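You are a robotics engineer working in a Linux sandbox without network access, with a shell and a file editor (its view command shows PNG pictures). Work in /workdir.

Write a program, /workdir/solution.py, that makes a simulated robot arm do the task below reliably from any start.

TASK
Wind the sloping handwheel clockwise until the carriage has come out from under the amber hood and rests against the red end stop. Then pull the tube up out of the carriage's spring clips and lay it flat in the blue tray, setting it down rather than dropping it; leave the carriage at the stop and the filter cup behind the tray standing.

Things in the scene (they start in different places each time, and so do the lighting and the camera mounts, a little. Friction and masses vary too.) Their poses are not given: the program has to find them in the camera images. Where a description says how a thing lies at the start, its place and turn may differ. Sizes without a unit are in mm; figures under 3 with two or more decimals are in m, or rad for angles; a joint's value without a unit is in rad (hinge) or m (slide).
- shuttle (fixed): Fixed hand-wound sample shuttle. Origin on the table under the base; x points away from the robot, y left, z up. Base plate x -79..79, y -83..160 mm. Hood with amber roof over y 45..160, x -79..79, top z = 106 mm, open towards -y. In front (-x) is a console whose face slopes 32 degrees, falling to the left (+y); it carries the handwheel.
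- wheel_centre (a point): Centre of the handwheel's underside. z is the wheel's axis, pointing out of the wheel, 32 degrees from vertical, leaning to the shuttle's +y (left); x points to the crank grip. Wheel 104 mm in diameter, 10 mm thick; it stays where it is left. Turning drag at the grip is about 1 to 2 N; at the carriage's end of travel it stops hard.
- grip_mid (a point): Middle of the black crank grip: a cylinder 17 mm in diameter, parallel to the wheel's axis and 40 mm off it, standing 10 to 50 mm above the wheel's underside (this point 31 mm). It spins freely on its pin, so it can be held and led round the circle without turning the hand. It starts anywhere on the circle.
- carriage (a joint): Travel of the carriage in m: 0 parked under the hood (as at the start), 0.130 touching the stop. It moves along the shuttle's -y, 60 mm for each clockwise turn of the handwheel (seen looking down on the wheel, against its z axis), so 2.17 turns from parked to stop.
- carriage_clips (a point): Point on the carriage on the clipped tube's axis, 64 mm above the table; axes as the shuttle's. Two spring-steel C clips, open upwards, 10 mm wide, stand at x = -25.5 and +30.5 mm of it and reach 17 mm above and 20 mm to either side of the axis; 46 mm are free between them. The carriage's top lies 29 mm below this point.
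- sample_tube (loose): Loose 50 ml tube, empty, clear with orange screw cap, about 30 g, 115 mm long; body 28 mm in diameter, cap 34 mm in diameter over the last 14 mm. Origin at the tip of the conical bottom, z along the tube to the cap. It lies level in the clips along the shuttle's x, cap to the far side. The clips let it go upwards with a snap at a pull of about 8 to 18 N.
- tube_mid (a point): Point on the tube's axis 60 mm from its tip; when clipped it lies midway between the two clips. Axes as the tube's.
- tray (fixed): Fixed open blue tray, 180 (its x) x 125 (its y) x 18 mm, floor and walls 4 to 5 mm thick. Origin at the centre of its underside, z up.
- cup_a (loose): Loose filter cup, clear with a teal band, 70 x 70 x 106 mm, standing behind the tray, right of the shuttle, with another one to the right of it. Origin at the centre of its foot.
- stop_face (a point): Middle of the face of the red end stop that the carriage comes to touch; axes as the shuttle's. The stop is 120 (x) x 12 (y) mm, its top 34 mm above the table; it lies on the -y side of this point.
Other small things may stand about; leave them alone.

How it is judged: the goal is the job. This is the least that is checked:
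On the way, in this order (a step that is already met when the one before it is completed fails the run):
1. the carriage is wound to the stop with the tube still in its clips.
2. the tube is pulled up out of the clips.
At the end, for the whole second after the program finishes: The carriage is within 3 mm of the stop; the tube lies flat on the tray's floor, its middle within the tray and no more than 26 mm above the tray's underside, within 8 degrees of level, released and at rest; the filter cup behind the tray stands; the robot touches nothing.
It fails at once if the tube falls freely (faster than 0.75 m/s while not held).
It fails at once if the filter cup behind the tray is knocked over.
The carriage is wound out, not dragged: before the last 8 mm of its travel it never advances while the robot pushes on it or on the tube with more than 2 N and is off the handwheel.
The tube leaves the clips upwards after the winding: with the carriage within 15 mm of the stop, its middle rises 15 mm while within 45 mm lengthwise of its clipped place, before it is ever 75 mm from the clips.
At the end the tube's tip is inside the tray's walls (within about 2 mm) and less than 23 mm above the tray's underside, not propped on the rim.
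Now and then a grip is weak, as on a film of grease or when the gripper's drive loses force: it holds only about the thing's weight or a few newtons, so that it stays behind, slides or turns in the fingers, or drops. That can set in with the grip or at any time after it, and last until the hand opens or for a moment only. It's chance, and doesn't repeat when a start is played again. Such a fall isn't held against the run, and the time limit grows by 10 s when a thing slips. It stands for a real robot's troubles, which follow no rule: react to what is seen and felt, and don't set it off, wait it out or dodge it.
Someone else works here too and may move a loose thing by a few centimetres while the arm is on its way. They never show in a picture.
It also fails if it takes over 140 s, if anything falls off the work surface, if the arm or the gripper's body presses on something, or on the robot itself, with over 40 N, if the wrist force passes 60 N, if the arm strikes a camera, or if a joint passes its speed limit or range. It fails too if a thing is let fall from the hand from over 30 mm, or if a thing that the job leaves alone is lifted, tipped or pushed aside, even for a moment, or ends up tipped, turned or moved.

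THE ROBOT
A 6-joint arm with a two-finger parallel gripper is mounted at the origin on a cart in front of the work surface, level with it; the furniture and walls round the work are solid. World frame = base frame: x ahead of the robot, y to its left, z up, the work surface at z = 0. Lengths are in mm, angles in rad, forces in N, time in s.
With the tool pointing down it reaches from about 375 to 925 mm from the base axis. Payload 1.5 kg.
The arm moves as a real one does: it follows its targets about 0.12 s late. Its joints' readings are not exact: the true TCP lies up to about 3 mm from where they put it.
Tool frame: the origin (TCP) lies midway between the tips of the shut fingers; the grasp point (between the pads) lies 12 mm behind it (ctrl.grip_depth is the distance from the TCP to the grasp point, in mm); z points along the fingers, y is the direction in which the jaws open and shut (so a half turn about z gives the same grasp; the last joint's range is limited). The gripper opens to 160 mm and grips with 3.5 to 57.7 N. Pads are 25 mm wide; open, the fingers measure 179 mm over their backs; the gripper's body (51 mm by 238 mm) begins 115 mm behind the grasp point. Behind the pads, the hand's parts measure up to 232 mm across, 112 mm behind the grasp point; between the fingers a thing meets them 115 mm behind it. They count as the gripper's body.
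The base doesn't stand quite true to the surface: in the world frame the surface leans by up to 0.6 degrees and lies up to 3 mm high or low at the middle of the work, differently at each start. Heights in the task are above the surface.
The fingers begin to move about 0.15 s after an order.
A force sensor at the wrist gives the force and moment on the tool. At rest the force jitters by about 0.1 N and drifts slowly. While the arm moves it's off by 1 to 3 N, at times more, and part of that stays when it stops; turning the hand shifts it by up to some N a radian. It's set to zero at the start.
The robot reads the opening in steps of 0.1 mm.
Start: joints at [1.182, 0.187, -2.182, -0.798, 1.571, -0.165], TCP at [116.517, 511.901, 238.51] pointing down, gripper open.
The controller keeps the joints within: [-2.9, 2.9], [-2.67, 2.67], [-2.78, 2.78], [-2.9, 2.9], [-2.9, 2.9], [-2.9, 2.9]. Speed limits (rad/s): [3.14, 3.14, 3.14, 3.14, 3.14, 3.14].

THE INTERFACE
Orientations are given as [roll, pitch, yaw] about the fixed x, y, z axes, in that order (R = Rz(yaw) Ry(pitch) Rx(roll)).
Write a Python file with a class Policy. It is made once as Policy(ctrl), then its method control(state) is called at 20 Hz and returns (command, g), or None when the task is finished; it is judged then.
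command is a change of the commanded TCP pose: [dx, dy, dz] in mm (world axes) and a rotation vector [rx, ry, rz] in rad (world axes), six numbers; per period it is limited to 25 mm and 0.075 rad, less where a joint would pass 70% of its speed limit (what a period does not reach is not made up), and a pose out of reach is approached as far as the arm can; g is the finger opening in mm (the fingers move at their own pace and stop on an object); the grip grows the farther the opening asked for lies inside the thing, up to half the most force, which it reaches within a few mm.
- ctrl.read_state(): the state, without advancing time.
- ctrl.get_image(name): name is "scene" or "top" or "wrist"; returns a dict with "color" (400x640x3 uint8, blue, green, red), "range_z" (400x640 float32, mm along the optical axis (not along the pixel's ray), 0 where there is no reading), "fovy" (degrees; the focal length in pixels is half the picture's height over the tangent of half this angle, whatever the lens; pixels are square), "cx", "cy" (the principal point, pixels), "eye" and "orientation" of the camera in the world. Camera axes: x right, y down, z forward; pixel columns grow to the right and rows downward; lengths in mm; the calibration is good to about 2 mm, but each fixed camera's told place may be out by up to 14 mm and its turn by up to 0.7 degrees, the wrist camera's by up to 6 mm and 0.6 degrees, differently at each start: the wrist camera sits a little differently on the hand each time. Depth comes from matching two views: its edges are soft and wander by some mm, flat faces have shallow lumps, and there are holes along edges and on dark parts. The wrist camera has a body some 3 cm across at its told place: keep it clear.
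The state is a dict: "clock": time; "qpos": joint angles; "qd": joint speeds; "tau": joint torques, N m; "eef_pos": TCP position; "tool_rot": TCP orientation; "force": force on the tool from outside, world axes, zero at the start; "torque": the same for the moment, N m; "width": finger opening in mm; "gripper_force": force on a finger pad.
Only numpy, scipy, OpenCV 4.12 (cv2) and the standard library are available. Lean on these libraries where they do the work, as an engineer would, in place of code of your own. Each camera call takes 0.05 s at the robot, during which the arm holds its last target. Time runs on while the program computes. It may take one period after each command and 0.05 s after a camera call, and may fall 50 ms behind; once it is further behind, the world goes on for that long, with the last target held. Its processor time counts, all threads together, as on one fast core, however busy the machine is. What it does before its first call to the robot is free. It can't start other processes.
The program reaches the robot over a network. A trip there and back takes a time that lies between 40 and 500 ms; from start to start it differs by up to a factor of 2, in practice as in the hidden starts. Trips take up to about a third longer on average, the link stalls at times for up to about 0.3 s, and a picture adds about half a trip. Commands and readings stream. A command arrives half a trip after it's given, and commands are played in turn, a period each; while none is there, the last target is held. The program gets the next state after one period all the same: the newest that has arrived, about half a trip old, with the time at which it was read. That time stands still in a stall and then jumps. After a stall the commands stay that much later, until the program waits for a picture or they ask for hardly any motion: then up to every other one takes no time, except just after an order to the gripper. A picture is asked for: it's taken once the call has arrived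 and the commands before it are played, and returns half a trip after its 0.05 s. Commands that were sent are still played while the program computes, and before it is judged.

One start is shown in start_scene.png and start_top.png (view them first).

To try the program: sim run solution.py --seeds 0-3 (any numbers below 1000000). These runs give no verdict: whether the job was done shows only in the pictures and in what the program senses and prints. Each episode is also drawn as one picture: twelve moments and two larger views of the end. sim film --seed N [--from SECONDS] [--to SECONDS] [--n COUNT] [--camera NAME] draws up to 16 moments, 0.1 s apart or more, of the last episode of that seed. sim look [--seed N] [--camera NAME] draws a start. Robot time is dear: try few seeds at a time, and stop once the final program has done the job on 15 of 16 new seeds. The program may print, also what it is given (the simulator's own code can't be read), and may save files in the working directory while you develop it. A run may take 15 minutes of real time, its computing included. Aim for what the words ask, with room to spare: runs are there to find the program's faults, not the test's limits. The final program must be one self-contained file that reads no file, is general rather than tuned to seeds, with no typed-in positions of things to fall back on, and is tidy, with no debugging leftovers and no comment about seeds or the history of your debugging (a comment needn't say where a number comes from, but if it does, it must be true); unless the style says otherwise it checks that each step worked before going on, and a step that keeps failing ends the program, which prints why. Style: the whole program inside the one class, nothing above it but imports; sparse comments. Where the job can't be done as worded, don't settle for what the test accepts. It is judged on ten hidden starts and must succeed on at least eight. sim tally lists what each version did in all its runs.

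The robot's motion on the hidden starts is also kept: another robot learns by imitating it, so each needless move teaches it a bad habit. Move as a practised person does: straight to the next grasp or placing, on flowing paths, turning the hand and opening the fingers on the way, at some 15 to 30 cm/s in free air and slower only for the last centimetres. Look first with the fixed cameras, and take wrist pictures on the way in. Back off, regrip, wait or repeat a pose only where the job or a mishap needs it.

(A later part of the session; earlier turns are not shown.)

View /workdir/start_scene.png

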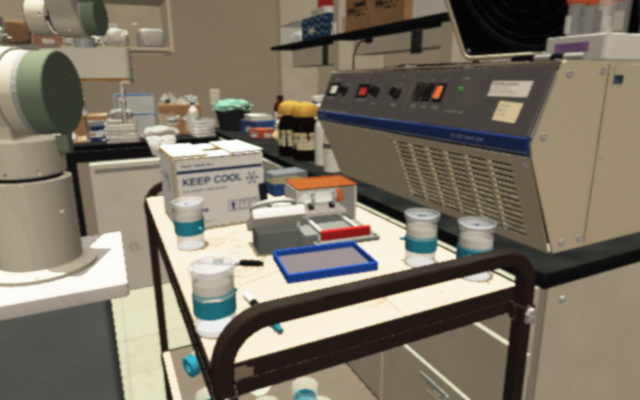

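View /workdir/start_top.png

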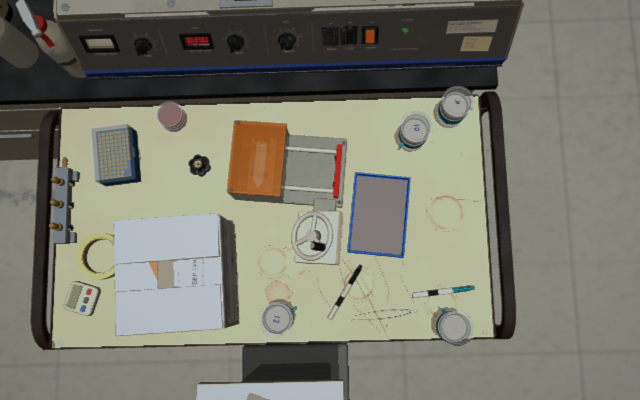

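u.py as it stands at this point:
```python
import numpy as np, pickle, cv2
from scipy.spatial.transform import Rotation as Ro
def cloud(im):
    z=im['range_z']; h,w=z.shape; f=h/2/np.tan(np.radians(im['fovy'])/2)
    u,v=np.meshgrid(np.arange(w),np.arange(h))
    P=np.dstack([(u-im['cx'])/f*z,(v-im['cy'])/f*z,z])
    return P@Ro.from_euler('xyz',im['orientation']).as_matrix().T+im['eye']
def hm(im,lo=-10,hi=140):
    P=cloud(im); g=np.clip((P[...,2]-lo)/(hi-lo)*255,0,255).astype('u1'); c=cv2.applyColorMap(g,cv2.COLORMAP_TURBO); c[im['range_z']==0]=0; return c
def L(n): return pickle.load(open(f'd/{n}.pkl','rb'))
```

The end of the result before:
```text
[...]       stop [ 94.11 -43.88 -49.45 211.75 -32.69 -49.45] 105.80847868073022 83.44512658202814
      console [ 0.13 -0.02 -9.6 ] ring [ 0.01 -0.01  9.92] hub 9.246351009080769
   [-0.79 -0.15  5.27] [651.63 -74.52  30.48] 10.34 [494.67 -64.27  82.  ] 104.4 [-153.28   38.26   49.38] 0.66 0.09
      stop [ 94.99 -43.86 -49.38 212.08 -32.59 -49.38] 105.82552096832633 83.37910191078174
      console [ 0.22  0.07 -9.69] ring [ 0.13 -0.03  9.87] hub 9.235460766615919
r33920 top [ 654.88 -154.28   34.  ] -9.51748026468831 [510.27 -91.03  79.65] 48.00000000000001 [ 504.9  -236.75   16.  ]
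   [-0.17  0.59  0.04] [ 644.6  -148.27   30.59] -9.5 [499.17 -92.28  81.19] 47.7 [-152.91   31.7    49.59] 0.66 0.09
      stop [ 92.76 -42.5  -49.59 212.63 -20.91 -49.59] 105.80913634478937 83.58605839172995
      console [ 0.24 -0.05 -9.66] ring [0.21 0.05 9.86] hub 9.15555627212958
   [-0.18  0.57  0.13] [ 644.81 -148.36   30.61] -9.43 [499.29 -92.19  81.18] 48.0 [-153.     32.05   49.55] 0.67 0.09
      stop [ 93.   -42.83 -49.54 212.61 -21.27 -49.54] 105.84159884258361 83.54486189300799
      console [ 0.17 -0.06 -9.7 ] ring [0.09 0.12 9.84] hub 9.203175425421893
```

```bash
cd /workdir; cat > mot.txt <<'E'
    # Motion

    def step(self, pos=None, rot=None):
        pos = self.pos if pos is None else np.array(pos, float)
        rot = self.rot if rot is None else rot
        command = np.r_[pos - self.pos, (rot * self.rot.inv()).as_rotvec()]
        self.pos, self.rot = pos, rot
        yield command, float(self.opening)

    def hold(self, seconds):
        for _ in range(round(seconds / self.DT)):
            yield from self.step()

    def progress(self, duration, rise, fall):
        """Shares of a way, one per period, for a smooth start and stop; `duration` is at full speed."""
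        count = int(np.ceil((duration + (rise + fall) / 2) / self.DT))
        t = (np.arange(count) + 0.5) * self.DT
        speed = np.sin(np.pi / 2 * np.clip(np.minimum(t / rise, (count * self.DT - t) / fall), 0, 1)) ** 2
        return np.cumsum(speed) / speed.sum()

    def move(self, points, rot=None, speed=280.0, turn=(0.0, 1.0), fall=0.5):
        """Follows a spline that rounds off the given points, turning the hand over a share of the way."""
        knots = np.vstack([self.pos, *points])
        order = min(2, len(knots) - 1)
        spans = np.r_[np.zeros(order), np.linspace(0, 1, len(knots) - order + 1), np.ones(order)]
        path = BSpline(spans, knots, order)(np.linspace(0, 1, 200))
        arc = np.r_[0, np.cumsum(np.linalg.norm(np.diff(path, axis=0), axis=1))]
        start = self.rot
        spin = np.zeros(3) if rot is None else (rot * start.inv()).as_rotvec()
        duration = max(arc[-1] / speed, np.linalg.norm(spin) / 1.35 / (turn[1] - turn[0]), 0.1)
        for share in self.progress(duration, min(0.4, 2 * duration), fall):
            turned = np.clip((share - turn[0]) / (turn[1] - turn[0]), 0, 1)
            yield from self.step([np.interp(share * arc[-1], arc, c) for c in path.T],
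                                 Rotation.from_rotvec(spin * turned) * start)

E
cat > job.txt <<'E'
    def job(self):
        self.survey(); self.calibrate_wrist()
        S=Rotation.from_euler('z',self.yaw)
        r=S*Rotation.from_euler('XZX',[-np.radians(16),np.pi/2,np.pi])
        g=S.inv().apply(self.crank_point(0,self.frame,self.angle,0))
        goal=self.wheel+S.apply([0.5*g[0],20+0.3*g[1],110])
        self.opening=46
        yield from self.move([[330,330,255],goal+[-10,90,60],goal],r)
        v=self.look('wrist'); self.find_table(v); s,self.yaw=self.find_stop(v); self.frame=self.wheel_frame(self.yaw,v.up)
        self.wheel,a=self.fit_wheel(v,self.frame,self.wheel+s-self.stop)
        a+=round((self.angle-a)/(2*np.pi/3))*2*np.pi/3
        S=self.frame*Rotation.from_euler('x',self.SLOPE)
        r=S*Rotation.from_euler('XZX',[-np.radians(16),np.pi/2,np.pi])
        z=r.apply([0,0,1]); c=self.wheel+11.5*z
        g=self.crank_point(c,self.frame,a,33)
        self._log['w']=(c,self.frame.as_rotvec(),a)
        self.tag='down'
        yield from self.move([g-45*z,g],r,speed=170)
        self.tag='close'; self.opening=8
        yield from self.hold(1.2)
        self.tag='wind'
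        tot=self.FULL_WIND-np.radians(10)
        for sh in self.progress(tot/2.2,.5,.6):
            yield from self.step(self.crank_point(c,self.frame,a-sh*tot,33))
        yield from self.hold(.8)
        self.tag='end'
        for k in range(34):
            yield from self.step(self.crank_point(c,self.frame,a-tot-np.radians(k*.5),33))
        yield from self.hold(1.2)
        self.tag='open'; self.opening=46
        yield from self.hold(.4)
        goal=self.wheel+S.apply([140,0,70]); r=S*Rotation.from_euler('YX',[-np.radians(10),np.pi])
        yield from self.move([self.pos-70*z,goal+[-30,0,50],goal],r,turn=(.2,1))
        self.look('wrist'); self.look('top')
E
cat head.txt vis.txt mot.txt job.txt wrap.txt > dev.py; sim run dev.py --seeds 0-1
cat > pl.py <<'E'
from u import *
import sys
np.set_printoptions(suppress=True,linewidth=200,precision=1)
g=L(sys.argv[1]); c,fr,a=g['w']; fr=Ro.from_rotvec(fr).inv(); ev=int(sys.argv[2]) if len(sys.argv)>2 else 2
tags=sys.argv[3].split(',') if len(sys.argv)>3 else None
for i,(st,p,r,o,t,tag) in enumerate(g['steps']):
    if tag is None or i%ev or (tags and tag not in tags): continue
    q=fr.apply(st['eef_pos']-c); k=fr.apply(p-c); an=np.arctan2(q[1],q[0]); F=fr.apply(st['force'])
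    print(i,tag,'%.2f cmd %4.0f r%.1f| %6.1f r%.1f h%.1f'%(st['clock'],np.degrees(a-np.arctan2(k[1],k[0]))%360,np.hypot(*k[:2]),np.degrees(a-an)%360,np.hypot(*q[:2]),q[2]),F,'rad %.1f tan %.1f'%(F[0]*np.cos(an)+F[1]*np.sin(an),-F[0]*np.sin(an)+F[1]*np.cos(an)),'w %.1f g %.1f'%(st['width'],st['gripper_force']))
E
```

```text
seed 0: ran (22.98 s, 0.1 s of it while the program computed)
  peaks (forces smoothed over 0.04 s; joint_speed as a share of its limit): {'wrist_N': 13.36, 'joint_speed': 0.37}
  printed:
    log d/r91881.pkl
seed 1: ran (21.95 s, 0.07 s of it while the program computed)
  peaks (forces smoothed over 0.04 s; joint_speed as a share of its limit): {'wrist_N': 16.77, 'joint_speed': 0.4}
  printed:
    log d/r90368.pkl
seed 0 drawn, picture: /workdir/pics/film_11_0.png
seed 1 drawn, picture: /workdir/pics/film_11_1.png
2 run
```

```bash
cd /workdir; python3 pl.py r91881 3; python3 pl.py r90368 3; python3 -c "
from u import *
cv2.imwrite('a.png',np.vstack([np.hstack([cv2.resize(f(L(n)['ims'][3][1]),None,fx=1.5,fy=1.5) for f in (lambda i:i['color'],hm)]) for n in ('r91881','r90368')]))"
```

View /workdir/a.png

View /workdir/pics/film_11_1.png

```text
60 down 5.08 cmd  335 r48.4|  334.4 r48.9 h107.8 [-0.1  0.2 -0.6] rad -0.2 tan -0.1 w 46.0 g 0.0
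63 down 5.23 cmd  340 r48.4|  334.7 r48.7 h107.3 [-0.2 -0.  -0.3] rad 0.0 tan -0.2 w 46.0 g 0.0
66 down 5.38 cmd  349 r47.6|  334.8 r48.6 h107.1 [-0.3  0.3 -0.3] rad -0.3 tan -0.3 w 46.0 g 0.0
69 down 5.53 cmd  355 r44.9|  334.9 r48.4 h107.0 [-0.2  0.1 -0.5] rad -0.1 tan -0.2 w 46.0 g 0.0
72 down 5.67 cmd  359 r41.7|  334.8 r48.4 h107.0 [ 0.1 -0.   0. ] rad 0.0 tan 0.1 w 46.0 g 0.0
75 down 5.83 cmd  360 r40.1|  338.1 r48.2 h100.4 [0.5 0.1 0.4] rad -0.1 tan 0.5 w 46.0 g 0.0
78 close 5.97 cmd    0 r40.0|  346.0 r47.5 h83.2 [-0.  -0.4  0.5] rad 0.4 tan 0.1 w 46.0 g 0.0
81 close 6.12 cmd    0 r40.0|  353.9 r45.1 h60.3 [-0.4  0.2 -0.5] rad -0.1 tan -0.5 w 46.0 g 0.0
84 close 6.28 cmd    0 r40.0|  359.1 r41.7 h41.7 [-0.7  0.3 -1. ] rad -0.0 tan -0.7 w 46.0 g 0.0
87 close 6.43 cmd    0 r40.0|    0.8 r39.7 h33.1 [-0.4  0.3 -1. ] rad -0.1 tan -0.5 w 46.0 g 0.0
90 close 6.58 cmd    0 r40.0|  359.2 r39.6 h33.4 [-0.1  0.1  0.1] rad -0.1 tan -0.1 w 46.0 g 0.0
93 close 6.73 cmd    0 r40.0|  359.6 r39.8 h33.3 [-0.2  0.2 -0.1] rad -0.1 tan -0.3 w 25.7 g 0.0
96 close 6.88 cmd    0 r40.0|  359.7 r39.8 h33.3 [ 0.2  0.9 -0.8] rad -0.9 tan -0.3 w 16.4 g 28.8
99 close 7.02 cmd    0 r40.0|  359.7 r39.8 h33.3 [ 0.3  1.  -0.5] rad -1.0 tan -0.1 w 16.4 g 28.8
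102 wind 7.17 cmd    0 r40.0|  359.7 r39.8 h33.3 [ 0.4  1.2 -0.6] rad -1.3 tan -0.2 w 16.4 g 28.8
105 wind 7.33 cmd    3 r40.0|  359.7 r39.8 h33.3 [ 0.8  1.2 -0.5] rad -1.4 tan 0.2 w 16.4 g 28.8
108 wind 7.48 cmd   14 r40.0|  359.7 r39.8 h33.3 [ 0.9  1.3 -0.6] rad -1.5 tan 0.3 w 16.4 g 28.8
111 wind 7.63 cmd   31 r40.0|  359.7 r39.8 h33.3 [ 1.   1.1 -0.6] rad -1.4 tan 0.4 w 16.4 g 28.8
114 wind 7.78 cmd   50 r40.0|  359.8 r39.8 h33.3 [ 1.2  1.5 -0.9] rad -1.8 tan 0.4 w 16.4 g 28.8
117 wind 7.92 cmd   69 r40.0|    1.3 r39.8 h33.3 [ 2.3  2.3 -1.1] rad -3.1 tan 1.0 w 16.4 g 28.8
120 wind 8.07 cmd   88 r40.0|    9.8 r39.8 h33.3 [ 3.4  2.6 -1.5] rad -4.1 tan 1.3 w 16.4 g 28.8
123 wind 8.22 cmd  106 r40.0|   25.9 r39.7 h33.3 [ 3.   0.8 -0.7] rad -2.8 tan 1.2 w 16.4 g 28.8
126 wind 8.38 cmd  125 r40.0|   44.7 r39.6 h33.1 [ 1.3 -1.   1.2] rad -0.9 tan 1.4 w 16.4 g 28.8
129 wind 8.52 cmd  144 r40.0|   63.1 r39.7 h33.1 [ 2.  -0.9  2.5] rad -2.0 tan 0.9 w 16.4 g 28.8
132 wind 8.68 cmd  163 r40.0|   83.2 r39.7 h33.0 [ 1.2 -1.7  3.4] rad -1.7 tan 1.3 w 16.4 g 28.8
135 wind 8.83 cmd  182 r40.0|  103.3 r39.8 h33.0 [-0.2 -1.6  4.3] rad -0.9 tan 1.4 w 16.4 g 28.8
138 wind 8.98 cmd  200 r40.0|  122.0 r39.9 h32.9 [-0.8 -2.4  5.5] rad -1.6 tan 1.9 w 16.4 g 28.8
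141 wind 9.12 cmd  219 r40.0|  138.5 r40.1 h32.9 [-1.3 -2.5  6.1] rad -2.0 tan 1.9 w 16.4 g 28.8
144 wind 9.26 cmd  238 r40.0|  155.6 r40.3 h32.9 [-1.6 -3.2  6.1] rad -3.2 tan 1.6 w 16.4 g 28.8
147 wind 9.43 cmd  257 r40.0|  174.9 r40.6 h32.8 [-3.3 -3.3  7.5] rad -4.2 tan 1.9 w 16.4 g 28.8
150 wind 9.58 cmd  275 r40.0|  192.9 r40.8 h32.7 [-4.  -2.3 10.3] rad -4.2 tan 1.7 w 16.4 g 28.9
153 wind 9.71 cmd  294 r40.0|  206.7 r40.7 h33.0 [-2.3  1.   8.1] rad -1.2 tan 2.2 w 16.4 g 28.8
156 wind 9.87 cmd  313 r40.0|  226.2 r40.4 h33.4 [3.7 3.6 2.8] rad 4.6 tan 2.2 w 16.4 g 28.8
159 wind 10.03 cmd  332 r40.0|  248.0 r40.4 h33.5 [4.4 2.8 0.8] rad 4.2 tan 3.1 w 16.4 g 28.8
162 wind 10.17 cmd  351 r40.0|  266.9 r40.3 h33.5 [5.  0.4 1.6] rad 4.4 tan 2.2 w 16.4 g 28.8
165 wind 10.32 cmd    9 r40.0|  286.4 r40.3 h33.4 [ 4.5 -2.1  2.1] rad 4.7 tan 1.4 w 16.4 g 28.8
168 wind 10.48 cmd   28 r40.0|  308.6 r40.1 h33.3 [ 3.5 -3.2  3.8] rad 4.5 tan 1.8 w 16.4 g 28.8
171 wind 10.63 cmd   47 r40.0|  328.3 r40.0 h33.2 [ 2.4 -4.1  4.2] rad 4.3 tan 2.0 w 16.4 g 28.8
174 wind 10.77 cmd   66 r40.0|  345.3 r39.9 h33.0 [ 0.3 -3.1  5.6] rad 3.0 tan 0.9 w 16.4 g 28.8
177 wind 10.92 cmd   84 r40.0|    4.3 r39.8 h33.0 [ 1.4 -1.2  4.3] rad 0.4 tan 1.8 w 16.4 g 28.8
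180 wind 11.07 cmd  103 r40.0|   23.4 r39.7 h33.2 [2.8 0.9 0.8] rad -2.7 tan 1.1 w 16.4 g 28.8
183 wind 11.23 cmd  122 r40.0|   43.5 r39.6 h33.1 [ 1.  -0.5  3.3] rad -0.8 tan 0.8 w 16.4 g 28.8
186 wind 11.38 cmd  141 r40.0|   61.4 r39.7 h33.0 [ 2.  -1.3  3.6] rad -2.0 tan 1.4 w 16.4 g 28.9
189 wind 11.53 cmd  160 r40.0|   80.0 r39.7 h32.9 [ 1.3 -1.6  4.8] rad -1.7 tan 1.2 w 16.4 g 28.9
192 wind 11.67 cmd  178 r40.0|   97.7 r39.8 h32.9 [ 0.3 -2.3  5.2] rad -1.5 tan 1.7 w 16.4 g 28.8
195 wind 11.82 cmd  197 r40.0|  117.5 r39.9 h32.8 [-0.6 -2.4  6.3] rad -1.6 tan 1.9 w 16.4 g 28.8
198 wind 11.97 cmd  216 r40.0|  135.0 r40.1 h32.8 [-0.9 -2.1  6.8] rad -1.7 tan 1.5 w 16.4 g 28.8
201 wind 12.12 cmd  235 r40.0|  153.2 r40.3 h32.8 [-1.2 -2.9  7.4] rad -2.9 tan 1.2 w 16.4 g 28.8
204 wind 12.27 cmd  253 r40.0|  170.6 r40.6 h32.7 [-3.2 -3.   7.9] rad -3.8 tan 2.3 w 16.4 g 28.8
207 wind 12.43 cmd  272 r40.0|  189.6 r40.8 h32.6 [-4.1 -2.1 11.6] rad -4.1 tan 2.1 w 16.4 g 28.9
210 wind 12.57 cmd  291 r40.0|  205.2 r40.7 h32.9 [-1.9  1.4 10. ] rad -0.6 tan 2.3 w 16.4 g 28.8
213 wind 12.73 cmd  310 r40.0|  224.7 r40.3 h33.4 [4.2 3.6 4.1] rad 5.2 tan 2.0 w 16.4 g 28.8
216 wind 12.88 cmd  329 r40.0|  245.7 r40.4 h33.5 [5.  1.9 2.3] rad 5.0 tan 2.0 w 16.4 g 28.8
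219 wind 13.03 cmd  347 r40.0|  265.9 r40.3 h33.5 [ 6.  -0.5  2.6] rad 5.8 tan 1.7 w 16.4 g 28.8
222 wind 13.18 cmd    6 r40.0|  284.3 r40.3 h33.4 [ 4.9 -1.9  3.7] rad 5.0 tan 1.7 w 16.4 g 28.8
225 wind 13.32 cmd   25 r40.0|  303.8 r40.1 h33.3 [ 3.9 -3.7  4.2] rad 5.2 tan 1.5 w 16.4 g 28.8
228 wind 13.47 cmd   40 r40.0|  323.3 r40.0 h33.2 [ 1.8 -4.   5.3] rad 4.3 tan 1.0 w 16.4 g 28.8
231 wind 13.63 cmd   48 r40.0|  343.5 r39.9 h33.0 [ 0.4 -3.7  6. ] rad 3.6 tan 1.0 w 16.4 g 28.8
234 wind 13.78 cmd   50 r40.0|    1.4 r39.8 h32.9 [-0.1 -3.2  7.5] rad 2.9 tan 1.4 w 16.4 g 28.8
237 wind 13.92 cmd   50 r40.0|   20.0 r39.7 h33.1 [ 0.6 -1.   3.3] rad 0.2 tan 1.1 w 16.4 g 28.8
240 wind 14.07 cmd   50 r40.0|   36.3 r39.7 h33.0 [ 1.1 -0.1  4.3] rad -1.0 tan 0.6 w 16.4 g 28.8
243 wind 14.21 cmd   50 r40.0|   46.2 r39.6 h33.0 [ 1.5 -0.   4.1] rad -1.5 tan 0.5 w 16.4 g 28.8
246 wind 14.38 cmd   50 r40.0|   49.7 r39.6 h33.0 [ 2.  -0.1  3.2] rad -1.9 tan 0.6 w 16.4 g 28.8
249 wind 14.53 cmd   50 r40.0|   49.8 r39.7 h33.1 [2.8 0.1 2.4] rad -2.7 tan 0.6 w 16.4 g 28.8
252 end 14.67 cmd   50 r40.0|   49.8 r39.7 h33.1 [3.4 0.3 1.9] rad -3.4 tan 0.6 w 16.4 g 28.8
255 end 14.80 cmd   51 r40.0|   49.8 r39.7 h33.1 [3.8 0.5 1.5] rad -3.8 tan 0.4 w 16.4 g 28.8
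258 end 14.97 cmd   53 r40.0|   49.8 r39.7 h33.1 [4.3 0.8 1.3] rad -4.4 tan 0.3 w 16.4 g 28.8
261 end 15.11 cmd   54 r40.0|   49.8 r39.7 h33.1 [4.8 1.  0.8] rad -4.9 tan 0.3 w 16.4 g 28.8
264 end 15.27 cmd   56 r40.0|   49.8 r39.7 h33.1 [4.9 0.7 0.6] rad -4.9 tan 0.5 w 16.4 g 28.8
267 end 15.43 cmd   58 r40.0|   50.3 r39.7 h33.1 [5.1 0.3 0.3] rad -5.1 tan 0.9 w 16.4 g 28.8
270 end 15.57 cmd   59 r40.0|   51.7 r39.7 h33.1 [4.9 0.3 0.4] rad -4.9 tan 0.8 w 16.4 g 28.8
273 end 15.70 cmd   60 r40.0|   53.0 r39.7 h33.1 [5.  0.3 0.9] rad -5.0 tan 0.7 w 16.4 g 28.8
276 end 15.88 cmd   62 r40.0|   54.8 r39.7 h33.1 [4.7 0.1 1.2] rad -4.7 tan 0.7 w 16.4 g 28.8
279 end 16.02 cmd   63 r40.0|   56.5 r39.7 h33.1 [ 5.  -0.1  1.2] rad -5.0 tan 0.8 w 16.4 g 28.9
282 end 16.18 cmd   65 r40.0|   57.9 r39.7 h33.1 [ 4.9 -0.   1.3] rad -4.9 tan 0.6 w 16.4 g 28.9
285 end 16.33 cmd   66 r40.0|   59.4 r39.7 h33.1 [ 5.1 -0.4  1.4] rad -5.0 tan 0.8 w 16.4 g 28.9
288 end 16.40 cmd   66 r40.0|   59.9 r39.7 h33.1 [ 5.  -0.6  1.3] rad -4.9 tan 1.0 w 16.5 g 28.9
291 end 16.62 cmd   66 r40.0|   60.6 r39.7 h32.9 [ 3.8 -4.1  4.3] rad -3.5 tan 4.4 w 16.4 g 28.9
294 end 16.77 cmd   66 r40.0|   61.1 r39.7 h32.8 [ 2.  -6.6  6.5] rad -1.6 tan 6.7 w 16.4 g 28.9
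297 end 16.93 cmd   66 r40.0|   61.5 r39.7 h32.7 [ 0.6 -8.8  8.5] rad -0.1 tan 8.8 w 16.4 g 28.9
300 end 17.07 cmd   66 r40.0|   61.6 r39.7 h32.7 [-0.2 -9.2  9. ] rad 0.6 tan 9.2 w 16.4 g 28.9
303 end 17.22 cmd   66 r40.0|   61.6 r39.7 h32.7 [ 0.  -9.4  8.9] rad 0.5 tan 9.4 w 16.4 g 28.9
306 end 17.38 cmd   66 r40.0|   61.6 r39.6 h32.7 [ 0.  -9.4  8.9] rad 0.4 tan 9.4 w 16.4 g 28.9
309 end 17.52 cmd   66 r40.0|   61.6 r39.7 h32.7 [-0.1 -9.4  9.1] rad 0.6 tan 9.4 w 16.4 g 28.9
312 open 17.67 cmd   66 r40.0|   61.6 r39.7 h32.7 [-0.1 -9.6  9. ] rad 0.6 tan 9.6 w 16.4 g 28.9
315 open 17.82 cmd   66 r40.0|   61.6 r39.7 h32.7 [ 0.1 -9.5  8.9] rad 0.4 tan 9.4 w 16.4 g 28.9
318 open 17.96 cmd   66 r40.0|   61.6 r39.7 h32.7 [ 0.  -9.4  8.7] rad 0.4 tan 9.4 w 16.4 g 28.9
321 open 18.12 cmd   64 r39.8|   61.6 r39.7 h32.7 [-0.1 -9.3  9. ] rad 0.5 tan 9.3 w 16.4 g 28.9
324 open 18.27 cmd   56 r37.9|   67.4 r42.3 h32.1 [ 0.   0.8 -0.4] rad 0.0 tan -0.8 w 23.3 g 0.0
327 open 18.41 cmd   37 r32.2|   67.5 r42.5 h31.7 [-0.3 -0.2  0. ] rad 0.3 tan 0.2 w 43.3 g 0.0
330 open 18.57 cmd    3 r27.6|   67.2 r41.5 h32.1 [-0.1  0.   0.1] rad 0.1 tan -0.0 w 45.9 g 0.0
333 open 18.73 cmd  323 r34.2|   65.9 r41.6 h35.2 [-0.4  0.7 -1.2] rad 0.5 tan -0.7 w 46.0 g 0.0
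336 open 18.88 cmd  300 r50.8|   59.9 r40.7 h48.3 [-0.7  1.1 -1. ] rad 0.6 tan -1.2 w 46.0 g 0.0
339 open 19.02 cmd  289 r71.2|   45.0 r34.9 h69.7 [-0.6  0.2 -0.2] rad 0.5 tan -0.4 w 46.0 g 0.0
342 open 19.18 cmd  281 r92.3|   18.1 r27.9 h87.8 [-0.9  0.2  0.6] rad 0.5 tan -0.8 w 46.0 g 0.0
345 open 19.32 cmd  275 r112.7|  335.3 r30.0 h98.9 [ 0.2 -0.1 -0.5] rad 0.1 tan 0.2 w 46.0 g 0.0
348 open 19.47 cmd  269 r130.2|  307.9 r43.1 h104.1 [-0.5 -0.2 -0.5] rad -0.1 tan -0.5 w 46.0 g 0.0
351 open 19.62 cmd  264 r141.0|  292.1 r63.5 h106.1 [0.5 0.3 0.4] rad 0.1 tan 0.5 w 46.0 g 0.0
354 open 19.77 cmd  261 r145.1|  283.5 r83.7 h104.9 [ 0.9 -0.5  0. ] rad 1.0 tan 0.2 w 46.0 g 0.0
357 open 19.93 cmd  260 r145.7|  276.6 r104.7 h101.2 [ 0.6 -1.3  0.1] rad 1.2 tan -0.8 w 46.0 g 0.0
60 down 4.46 cmd   52 r34.0|   51.9 r34.3 h121.1 [-0.   0.4  0.3] rad -0.4 tan 0.1 w 46.0 g 0.0
63 down 4.62 cmd   44 r34.7|   52.2 r34.2 h121.1 [0.2 0.5 0.3] rad -0.5 tan 0.3 w 46.0 g 0.0
66 down 4.77 cmd   29 r37.0|   52.3 r34.2 h121.1 [0.2 0.8 0.4] rad -0.7 tan 0.5 w 46.0 g 0.0
69 down 4.91 cmd   16 r39.6|   51.7 r34.5 h121.1 [-0.1  0.2  0.8] rad -0.2 tan -0.0 w 46.0 g 0.0
72 down 5.05 cmd    7 r40.7|   45.4 r34.4 h115.5 [-0.7  0.4  1.4] rad -0.7 tan -0.4 w 46.0 g 0.0
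75 down 5.21 cmd    1 r40.3|   30.5 r36.6 h97.1 [0.7 0.4 0.8] rad 0.2 tan 0.8 w 46.0 g 0.0
78 down 5.37 cmd    0 r40.0|   16.6 r38.6 h73.3 [ 0.4  0.4 -0.1] rad 0.1 tan 0.6 w 46.0 g 0.0
81 close 5.50 cmd    0 r40.0|    8.0 r40.1 h54.8 [ 0.4 -0.2 -0. ] rad 0.5 tan 0.0 w 46.0 g 0.0
84 close 5.67 cmd    0 r40.0|    0.4 r39.0 h36.8 [ 0.5  0.5 -0.7] rad 0.3 tan 0.6 w 46.0 g 0.0
87 close 5.82 cmd    0 r40.0|  359.4 r39.7 h32.8 [ 0.3  0.4 -0.1] rad 0.2 tan 0.5 w 46.0 g 0.0
90 close 5.97 cmd    0 r40.0|  359.9 r40.5 h33.2 [-0.3  0.7  0.4] rad -0.5 tan 0.6 w 43.7 g 0.0
93 close 6.12 cmd    0 r40.0|    0.1 r40.6 h33.3 [-1.4  1.7  2.5] rad -1.9 tan 1.2 w 17.4 g 2.5
96 close 6.26 cmd    0 r40.0|    0.4 r40.2 h33.2 [-2.5  0.4  2.1] rad -2.5 tan -0.3 w 16.5 g 28.8
99 close 6.42 cmd    0 r40.0|    0.4 r40.2 h33.2 [-2.4  0.1  2.2] rad -2.3 tan -0.6 w 16.5 g 28.8
102 close 6.57 cmd    0 r40.0|    0.4 r40.2 h33.2 [-2.1  0.1  2.2] rad -2.0 tan -0.5 w 16.5 g 28.8
105 wind 6.71 cmd    0 r40.0|    0.4 r40.2 h33.2 [-2.2 -0.   2.3] rad -2.1 tan -0.7 w 16.5 g 28.8
108 wind 6.87 cmd    6 r40.0|    0.3 r40.2 h33.2 [-2.1 -0.1  2.1] rad -2.0 tan -0.7 w 16.5 g 28.8
111 wind 7.02 cmd   19 r40.0|    0.3 r40.2 h33.2 [-1.9 -0.2  2.3] rad -1.8 tan -0.8 w 16.5 g 28.8
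114 wind 7.16 cmd   38 r40.0|    0.4 r40.2 h33.2 [-1.8  0.3  1.7] rad -1.8 tan -0.2 w 16.5 g 28.8
117 wind 7.32 cmd   56 r40.0|    2.6 r40.1 h33.4 [ 0.3  1.9 -0.1] rad -0.4 tan 1.9 w 16.5 g 28.8
120 wind 7.47 cmd   75 r40.0|   14.8 r40.2 h33.4 [ 1.6  1.5 -0.1] rad 0.6 tan 2.1 w 16.5 g 28.8
123 wind 7.62 cmd   94 r40.0|   33.2 r40.3 h33.3 [ 1.2  1.9 -0.1] rad -0.6 tan 2.2 w 16.5 g 28.8
126 wind 7.77 cmd  113 r40.0|   52.1 r40.4 h33.3 [1.6 0.9 0.9] rad -0.2 tan 1.8 w 16.5 g 28.8
129 wind 7.90 cmd  131 r40.0|   68.4 r40.4 h33.4 [1.7 1.1 1. ] rad -0.9 tan 1.8 w 16.5 g 28.8
132 wind 8.07 cmd  150 r40.0|   88.7 r40.3 h33.4 [1.6 1.2 2. ] rad -1.6 tan 1.3 w 16.5 g 28.8
135 wind 8.22 cmd  169 r40.0|  107.1 r40.3 h33.5 [2.4 1.5 0.6] rad -2.6 tan 1.2 w 16.5 g 28.8
138 wind 8.37 cmd  188 r40.0|  124.4 r40.3 h33.4 [ 1.3 -0.6  3.2] rad -0.6 tan 1.3 w 16.5 g 28.8
141 wind 8.52 cmd  207 r40.0|  143.0 r40.1 h33.3 [-2.7 -2.1  8.5] rad 3.3 tan 1.0 w 16.5 g 28.8
144 wind 8.66 cmd  225 r40.0|  162.4 r40.0 h33.2 [-4.3 -0.8 10.1] rad 4.3 tan 0.8 w 16.5 g 28.9
147 wind 8.82 cmd  244 r40.0|  183.1 r40.0 h33.3 [-1.  -1.2  7.9] rad 0.6 tan 1.5 w 16.5 g 28.9
150 wind 8.96 cmd  263 r40.0|  200.7 r39.9 h33.3 [-1.7  0.1  7.2] rad 1.5 tan 1.0 w 16.5 g 28.8
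153 wind 9.12 cmd  282 r40.0|  220.5 r39.9 h33.2 [-1.3 -0.5  7.2] rad 0.3 tan 1.3 w 16.5 g 28.8
156 wind 9.26 cmd  300 r40.0|  238.1 r39.9 h33.1 [-1.  -0.1  7.2] rad 0.2 tan 1.0 w 16.5 g 28.8
159 wind 9.42 cmd  319 r40.0|  257.7 r39.9 h33.0 [-1.4 -0.2  8.1] rad -0.3 tan 1.4 w 16.5 g 28.8
162 wind 9.56 cmd  338 r40.0|  275.2 r40.0 h32.8 [-1.4 -1.  10.1] rad -1.4 tan 1.0 w 16.5 g 28.8
165 wind 9.72 cmd  357 r40.0|  293.5 r40.0 h32.8 [-2.6 -0.8  9.4] rad -2.3 tan 1.5 w 16.5 g 28.8
168 wind 9.87 cmd   16 r40.0|  310.8 r40.0 h32.9 [-1.5  0.8  8.6] rad -0.8 tan 1.5 w 16.5 g 28.8
171 wind 10.02 cmd   34 r40.0|  328.6 r39.9 h33.1 [1.9 3.1 5.8] rad 2.7 tan 2.5 w 16.5 g 28.8
174 wind 10.16 cmd   53 r40.0|  348.9 r39.9 h33.3 [4.2 1.3 3.4] rad 4.1 tan 1.7 w 16.5 g 28.8
177 wind 10.32 cmd   72 r40.0|   10.9 r40.2 h33.2 [3.1 0.6 3.8] rad 2.4 tan 1.9 w 16.5 g 28.8
180 wind 10.47 cmd   91 r40.0|   30.5 r40.3 h33.1 [3.2 0.  4.6] rad 2.2 tan 2.4 w 16.5 g 28.8
183 wind 10.62 cmd  110 r40.0|   49.3 r40.4 h33.1 [ 3.1 -0.5  4.7] rad 1.7 tan 2.6 w 16.5 g 28.8
186 wind 10.77 cmd  128 r40.0|   67.8 r40.4 h33.1 [ 1.8 -0.6  5.5] rad 0.8 tan 1.8 w 16.5 g 28.8
189 wind 10.91 cmd  147 r40.0|   85.3 r40.4 h33.2 [ 1.8 -1.   6.2] rad 0.7 tan 2.0 w 16.5 g 28.8
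192 wind 11.06 cmd  166 r40.0|  104.1 r40.4 h33.3 [1.1 0.  4.3] rad -0.6 tan 1.0 w 16.5 g 28.8
195 wind 11.22 cmd  185 r40.0|  122.6 r40.3 h33.3 [ 1.9 -0.2  5.9] rad -1.2 tan 1.4 w 16.5 g 28.9
198 wind 11.37 cmd  203 r40.0|  140.6 r40.2 h33.2 [ 0.2 -1.6  9. ] rad 0.4 tan 1.6 w 16.5 g 28.9
201 wind 11.52 cmd  222 r40.0|  159.8 r40.1 h33.1 [-2.3 -1.6 10.9] rad 2.4 tan 1.4 w 16.5 g 28.9
204 wind 11.67 cmd  241 r40.0|  179.3 r40.1 h33.2 [-0.7 -1.1  9.3] rad 0.4 tan 1.2 w 16.5 g 28.9
207 wind 11.82 cmd  260 r40.0|  197.8 r40.0 h33.1 [-1.1 -0.5  9.6] rad 0.6 tan 1.0 w 16.5 g 28.9
210 wind 11.97 cmd  279 r40.0|  216.7 r39.9 h33.1 [-0.7 -0.8  9.2] rad -0.2 tan 1.0 w 16.5 g 28.8
213 wind 12.12 cmd  297 r40.0|  235.3 r39.9 h33.0 [-0.8  0.4  9.4] rad 0.6 tan 0.6 w 16.5 g 28.8
216 wind 12.25 cmd  316 r40.0|  251.8 r39.9 h32.9 [-1.1  0.3  9.8] rad 0.3 tan 1.1 w 16.5 g 28.8
219 wind 12.42 cmd  335 r40.0|  272.5 r40.0 h32.7 [-1.6 -0.6 12.5] rad -1.1 tan 1.3 w 16.5 g 28.8
222 wind 12.56 cmd  354 r40.0|  288.9 r40.0 h32.7 [-1.6 -0.3 11.3] rad -1.2 tan 1.2 w 16.5 g 28.8
225 wind 12.72 cmd   12 r40.0|  307.5 r40.0 h32.8 [-1.2  1.  10.4] rad -0.4 tan 1.5 w 16.5 g 28.8
228 wind 12.87 cmd   30 r40.0|  325.5 r39.9 h33.1 [3.  3.1 6.9] rad 3.8 tan 2.1 w 16.5 g 28.8
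231 wind 13.02 cmd   43 r40.0|  345.7 r39.8 h33.3 [5.9 1.6 3.7] rad 5.9 tan 1.9 w 16.5 g 28.8
234 wind 13.17 cmd   49 r40.0|    6.3 r40.1 h33.2 [4.6 0.7 4.8] rad 4.0 tan 2.4 w 16.5 g 28.8
237 wind 13.32 cmd   50 r40.0|   25.9 r40.2 h33.1 [ 5.  -0.9  5.8] rad 4.3 tan 2.7 w 16.5 g 28.8
240 wind 13.47 cmd   50 r40.0|   41.1 r40.3 h33.1 [ 3.1 -2.1  6.6] rad 3.4 tan 1.4 w 16.5 g 28.8
243 wind 13.62 cmd   50 r40.0|   48.9 r40.3 h33.0 [ 2.2 -1.9  7. ] rad 2.6 tan 1.3 w 16.5 g 28.8
246 wind 13.77 cmd   50 r40.0|   50.8 r40.3 h33.0 [ 2.6 -1.6  7.3] rad 2.5 tan 1.8 w 16.5 g 28.8
249 wind 13.92 cmd   50 r40.0|   50.8 r40.3 h33.0 [ 2.6 -1.5  7.3] rad 2.4 tan 1.8 w 16.5 g 28.8
252 wind 14.07 cmd   50 r40.0|   50.8 r40.3 h33.0 [ 2.5 -1.7  7.3] rad 2.5 tan 1.7 w 16.5 g 28.8
255 end 14.22 cmd   50 r40.0|   50.8 r40.3 h33.0 [ 2.6 -1.5  7. ] rad 2.4 tan 1.8 w 16.5 g 28.8
258 end 14.37 cmd   52 r40.0|   50.8 r40.3 h33.0 [ 2.5 -1.5  7.1] rad 2.4 tan 1.7 w 16.5 g 28.8
261 end 14.52 cmd   53 r40.0|   50.8 r40.3 h33.0 [ 2.5 -1.6  7.2] rad 2.4 tan 1.7 w 16.5 g 28.8
264 end 14.67 cmd   55 r40.0|   50.9 r40.3 h33.0 [ 2.8 -1.7  7.1] rad 2.6 tan 2.0 w 16.5 g 28.8
267 end 14.82 cmd   56 r40.0|   52.3 r40.3 h33.0 [ 2.5 -1.9  7.1] rad 2.7 tan 1.6 w 16.5 g 28.8
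270 end 14.97 cmd   58 r40.0|   53.9 r40.4 h33.0 [ 2.3 -1.9  7.4] rad 2.5 tan 1.5 w 16.5 g 28.8
273 end 15.12 cmd   59 r40.0|   55.4 r40.4 h33.0 [ 2.  -2.1  7.4] rad 2.6 tan 1.2 w 16.5 g 28.8
276 end 15.27 cmd   61 r40.0|   56.9 r40.4 h33.0 [ 2.1 -1.7  7.5] rad 2.2 tan 1.5 w 16.5 g 28.8
279 end 15.42 cmd   62 r40.0|   58.4 r40.4 h33.0 [ 2.3 -2.1  7.5] rad 2.7 tan 1.7 w 16.5 g 28.8
282 end 15.57 cmd   64 r40.0|   59.9 r40.4 h33.0 [ 2.1 -1.8  7.3] rad 2.3 tan 1.6 w 16.5 g 28.8
285 end 15.72 cmd   65 r40.0|   60.7 r40.3 h33.2 [ 4.6 -1.2  4.8] rad 2.2 tan 4.2 w 16.5 g 28.8
288 end 15.87 cmd   66 r40.0|   61.2 r40.2 h33.3 [ 7.3 -0.7  2. ] rad 2.2 tan 7.0 w 16.5 g 28.9
291 end 16.02 cmd   66 r40.0|   61.7 r40.2 h33.5 [10.3  0.  -0.7] rad 2.1 tan 10.1 w 16.5 g 28.9
294 end 16.17 cmd   66 r40.0|   62.2 r40.1 h33.7 [13.3  0.7 -3.6] rad 1.9 tan 13.2 w 16.5 g 28.9
297 end 16.32 cmd   66 r40.0|   62.6 r40.0 h33.8 [15.7  1.4 -5.8] rad 1.6 tan 15.7 w 16.5 g 29.0
300 end 16.47 cmd   66 r40.0|   62.6 r40.0 h33.8 [15.8  1.3 -6. ] rad 1.7 tan 15.7 w 16.5 g 29.0
303 end 16.62 cmd   66 r40.0|   62.6 r40.0 h33.8 [15.8  1.4 -5.9] rad 1.6 tan 15.8 w 16.5 g 29.0
306 end 16.77 cmd   66 r40.0|   62.6 r40.0 h33.8 [15.6  1.3 -6.1] rad 1.7 tan 15.6 w 16.5 g 29.0
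309 end 16.90 cmd   66 r40.0|   62.6 r40.0 h33.8 [15.8  1.3 -6.1] rad 1.7 tan 15.8 w 16.5 g 29.0
312 open 17.07 cmd   66 r40.0|   62.6 r40.0 h33.8 [15.6  1.4 -6.2] rad 1.6 tan 15.6 w 16.5 g 29.0
315 open 17.22 cmd   66 r40.0|   62.6 r40.0 h33.8 [15.6  1.2 -6.1] rad 1.7 tan 15.6 w 16.5 g 29.0
318 open 17.37 cmd   66 r40.0|   62.6 r40.0 h33.8 [15.8  1.3 -6.2] rad 1.7 tan 15.8 w 16.5 g 29.0
321 open 17.52 cmd   67 r40.2|   62.6 r40.0 h33.8 [15.8  1.3 -6.1] rad 1.7 tan 15.7 w 16.5 g 29.0
324 open 17.67 cmd   67 r42.4|   70.3 r38.8 h31.4 [-0.5  0.9 -0.6] rad -0.9 tan -0.5 w 33.7 g 0.0
327 open 17.81 cmd   65 r47.4|   70.4 r38.7 h31.5 [0.4 0.2 0.5] rad -0.2 tan 0.4 w 45.3 g 0.0
330 open 17.97 cmd   60 r53.5|   68.8 r39.5 h32.3 [0.6 0.8 0. ] rad -0.7 tan 0.6 w 46.0 g 0.0
333 open 18.12 cmd   51 r61.0|   69.0 r41.5 h37.5 [ 0.7  0.2 -0.7] rad -0.1 tan 0.7 w 46.0 g 0.0
336 open 18.27 cmd   40 r71.2|   66.9 r46.0 h53.1 [0.4 0.5 0.2] rad -0.4 tan 0.4 w 46.0 g 0.0
339 open 18.41 cmd   29 r84.0|   62.6 r50.9 h70.7 [0.6 0.7 0.2] rad -0.5 tan 0.7 w 46.0 g 0.0
342 open 18.57 cmd   21 r98.4|   53.3 r58.6 h89.3 [-0.8 -0.1  1.1] rad -0.1 tan -0.8 w 46.0 g 0.0
345 open 18.72 cmd   14 r112.9|   42.7 r68.5 h102.0 [-0.3 -0.7  0.2] rad 0.5 tan -0.6 w 46.0 g 0.0
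348 open 18.86 cmd    8 r126.0|   32.8 r80.0 h108.4 [-0.4 -0.1  1.3] rad -0.1 tan -0.4 w 46.0 g 0.0
351 open 19.01 cmd    4 r136.8|   23.8 r93.8 h110.3 [-0.6 -0.   0.2] rad -0.4 tan -0.4 w 46.0 g 0.0
354 open 19.15 cmd    1 r143.3|   16.8 r106.7 h107.7 [-0.7 -0.2 -1.1] rad -0.5 tan -0.5 w 46.0 g 0.0
357 open 19.32 cmd  360 r145.5|    9.9 r121.9 h99.9 [-0.1 -0.7  0.1] rad 0.2 tan -0.7 w 46.0 g 0.0
360 open 19.47 cmd  359 r145.7|    4.9 r133.0 h88.4 [-0.8 -0.2 -0. ] rad -0.7 tan -0.5 w 46.0 g 0.0
```

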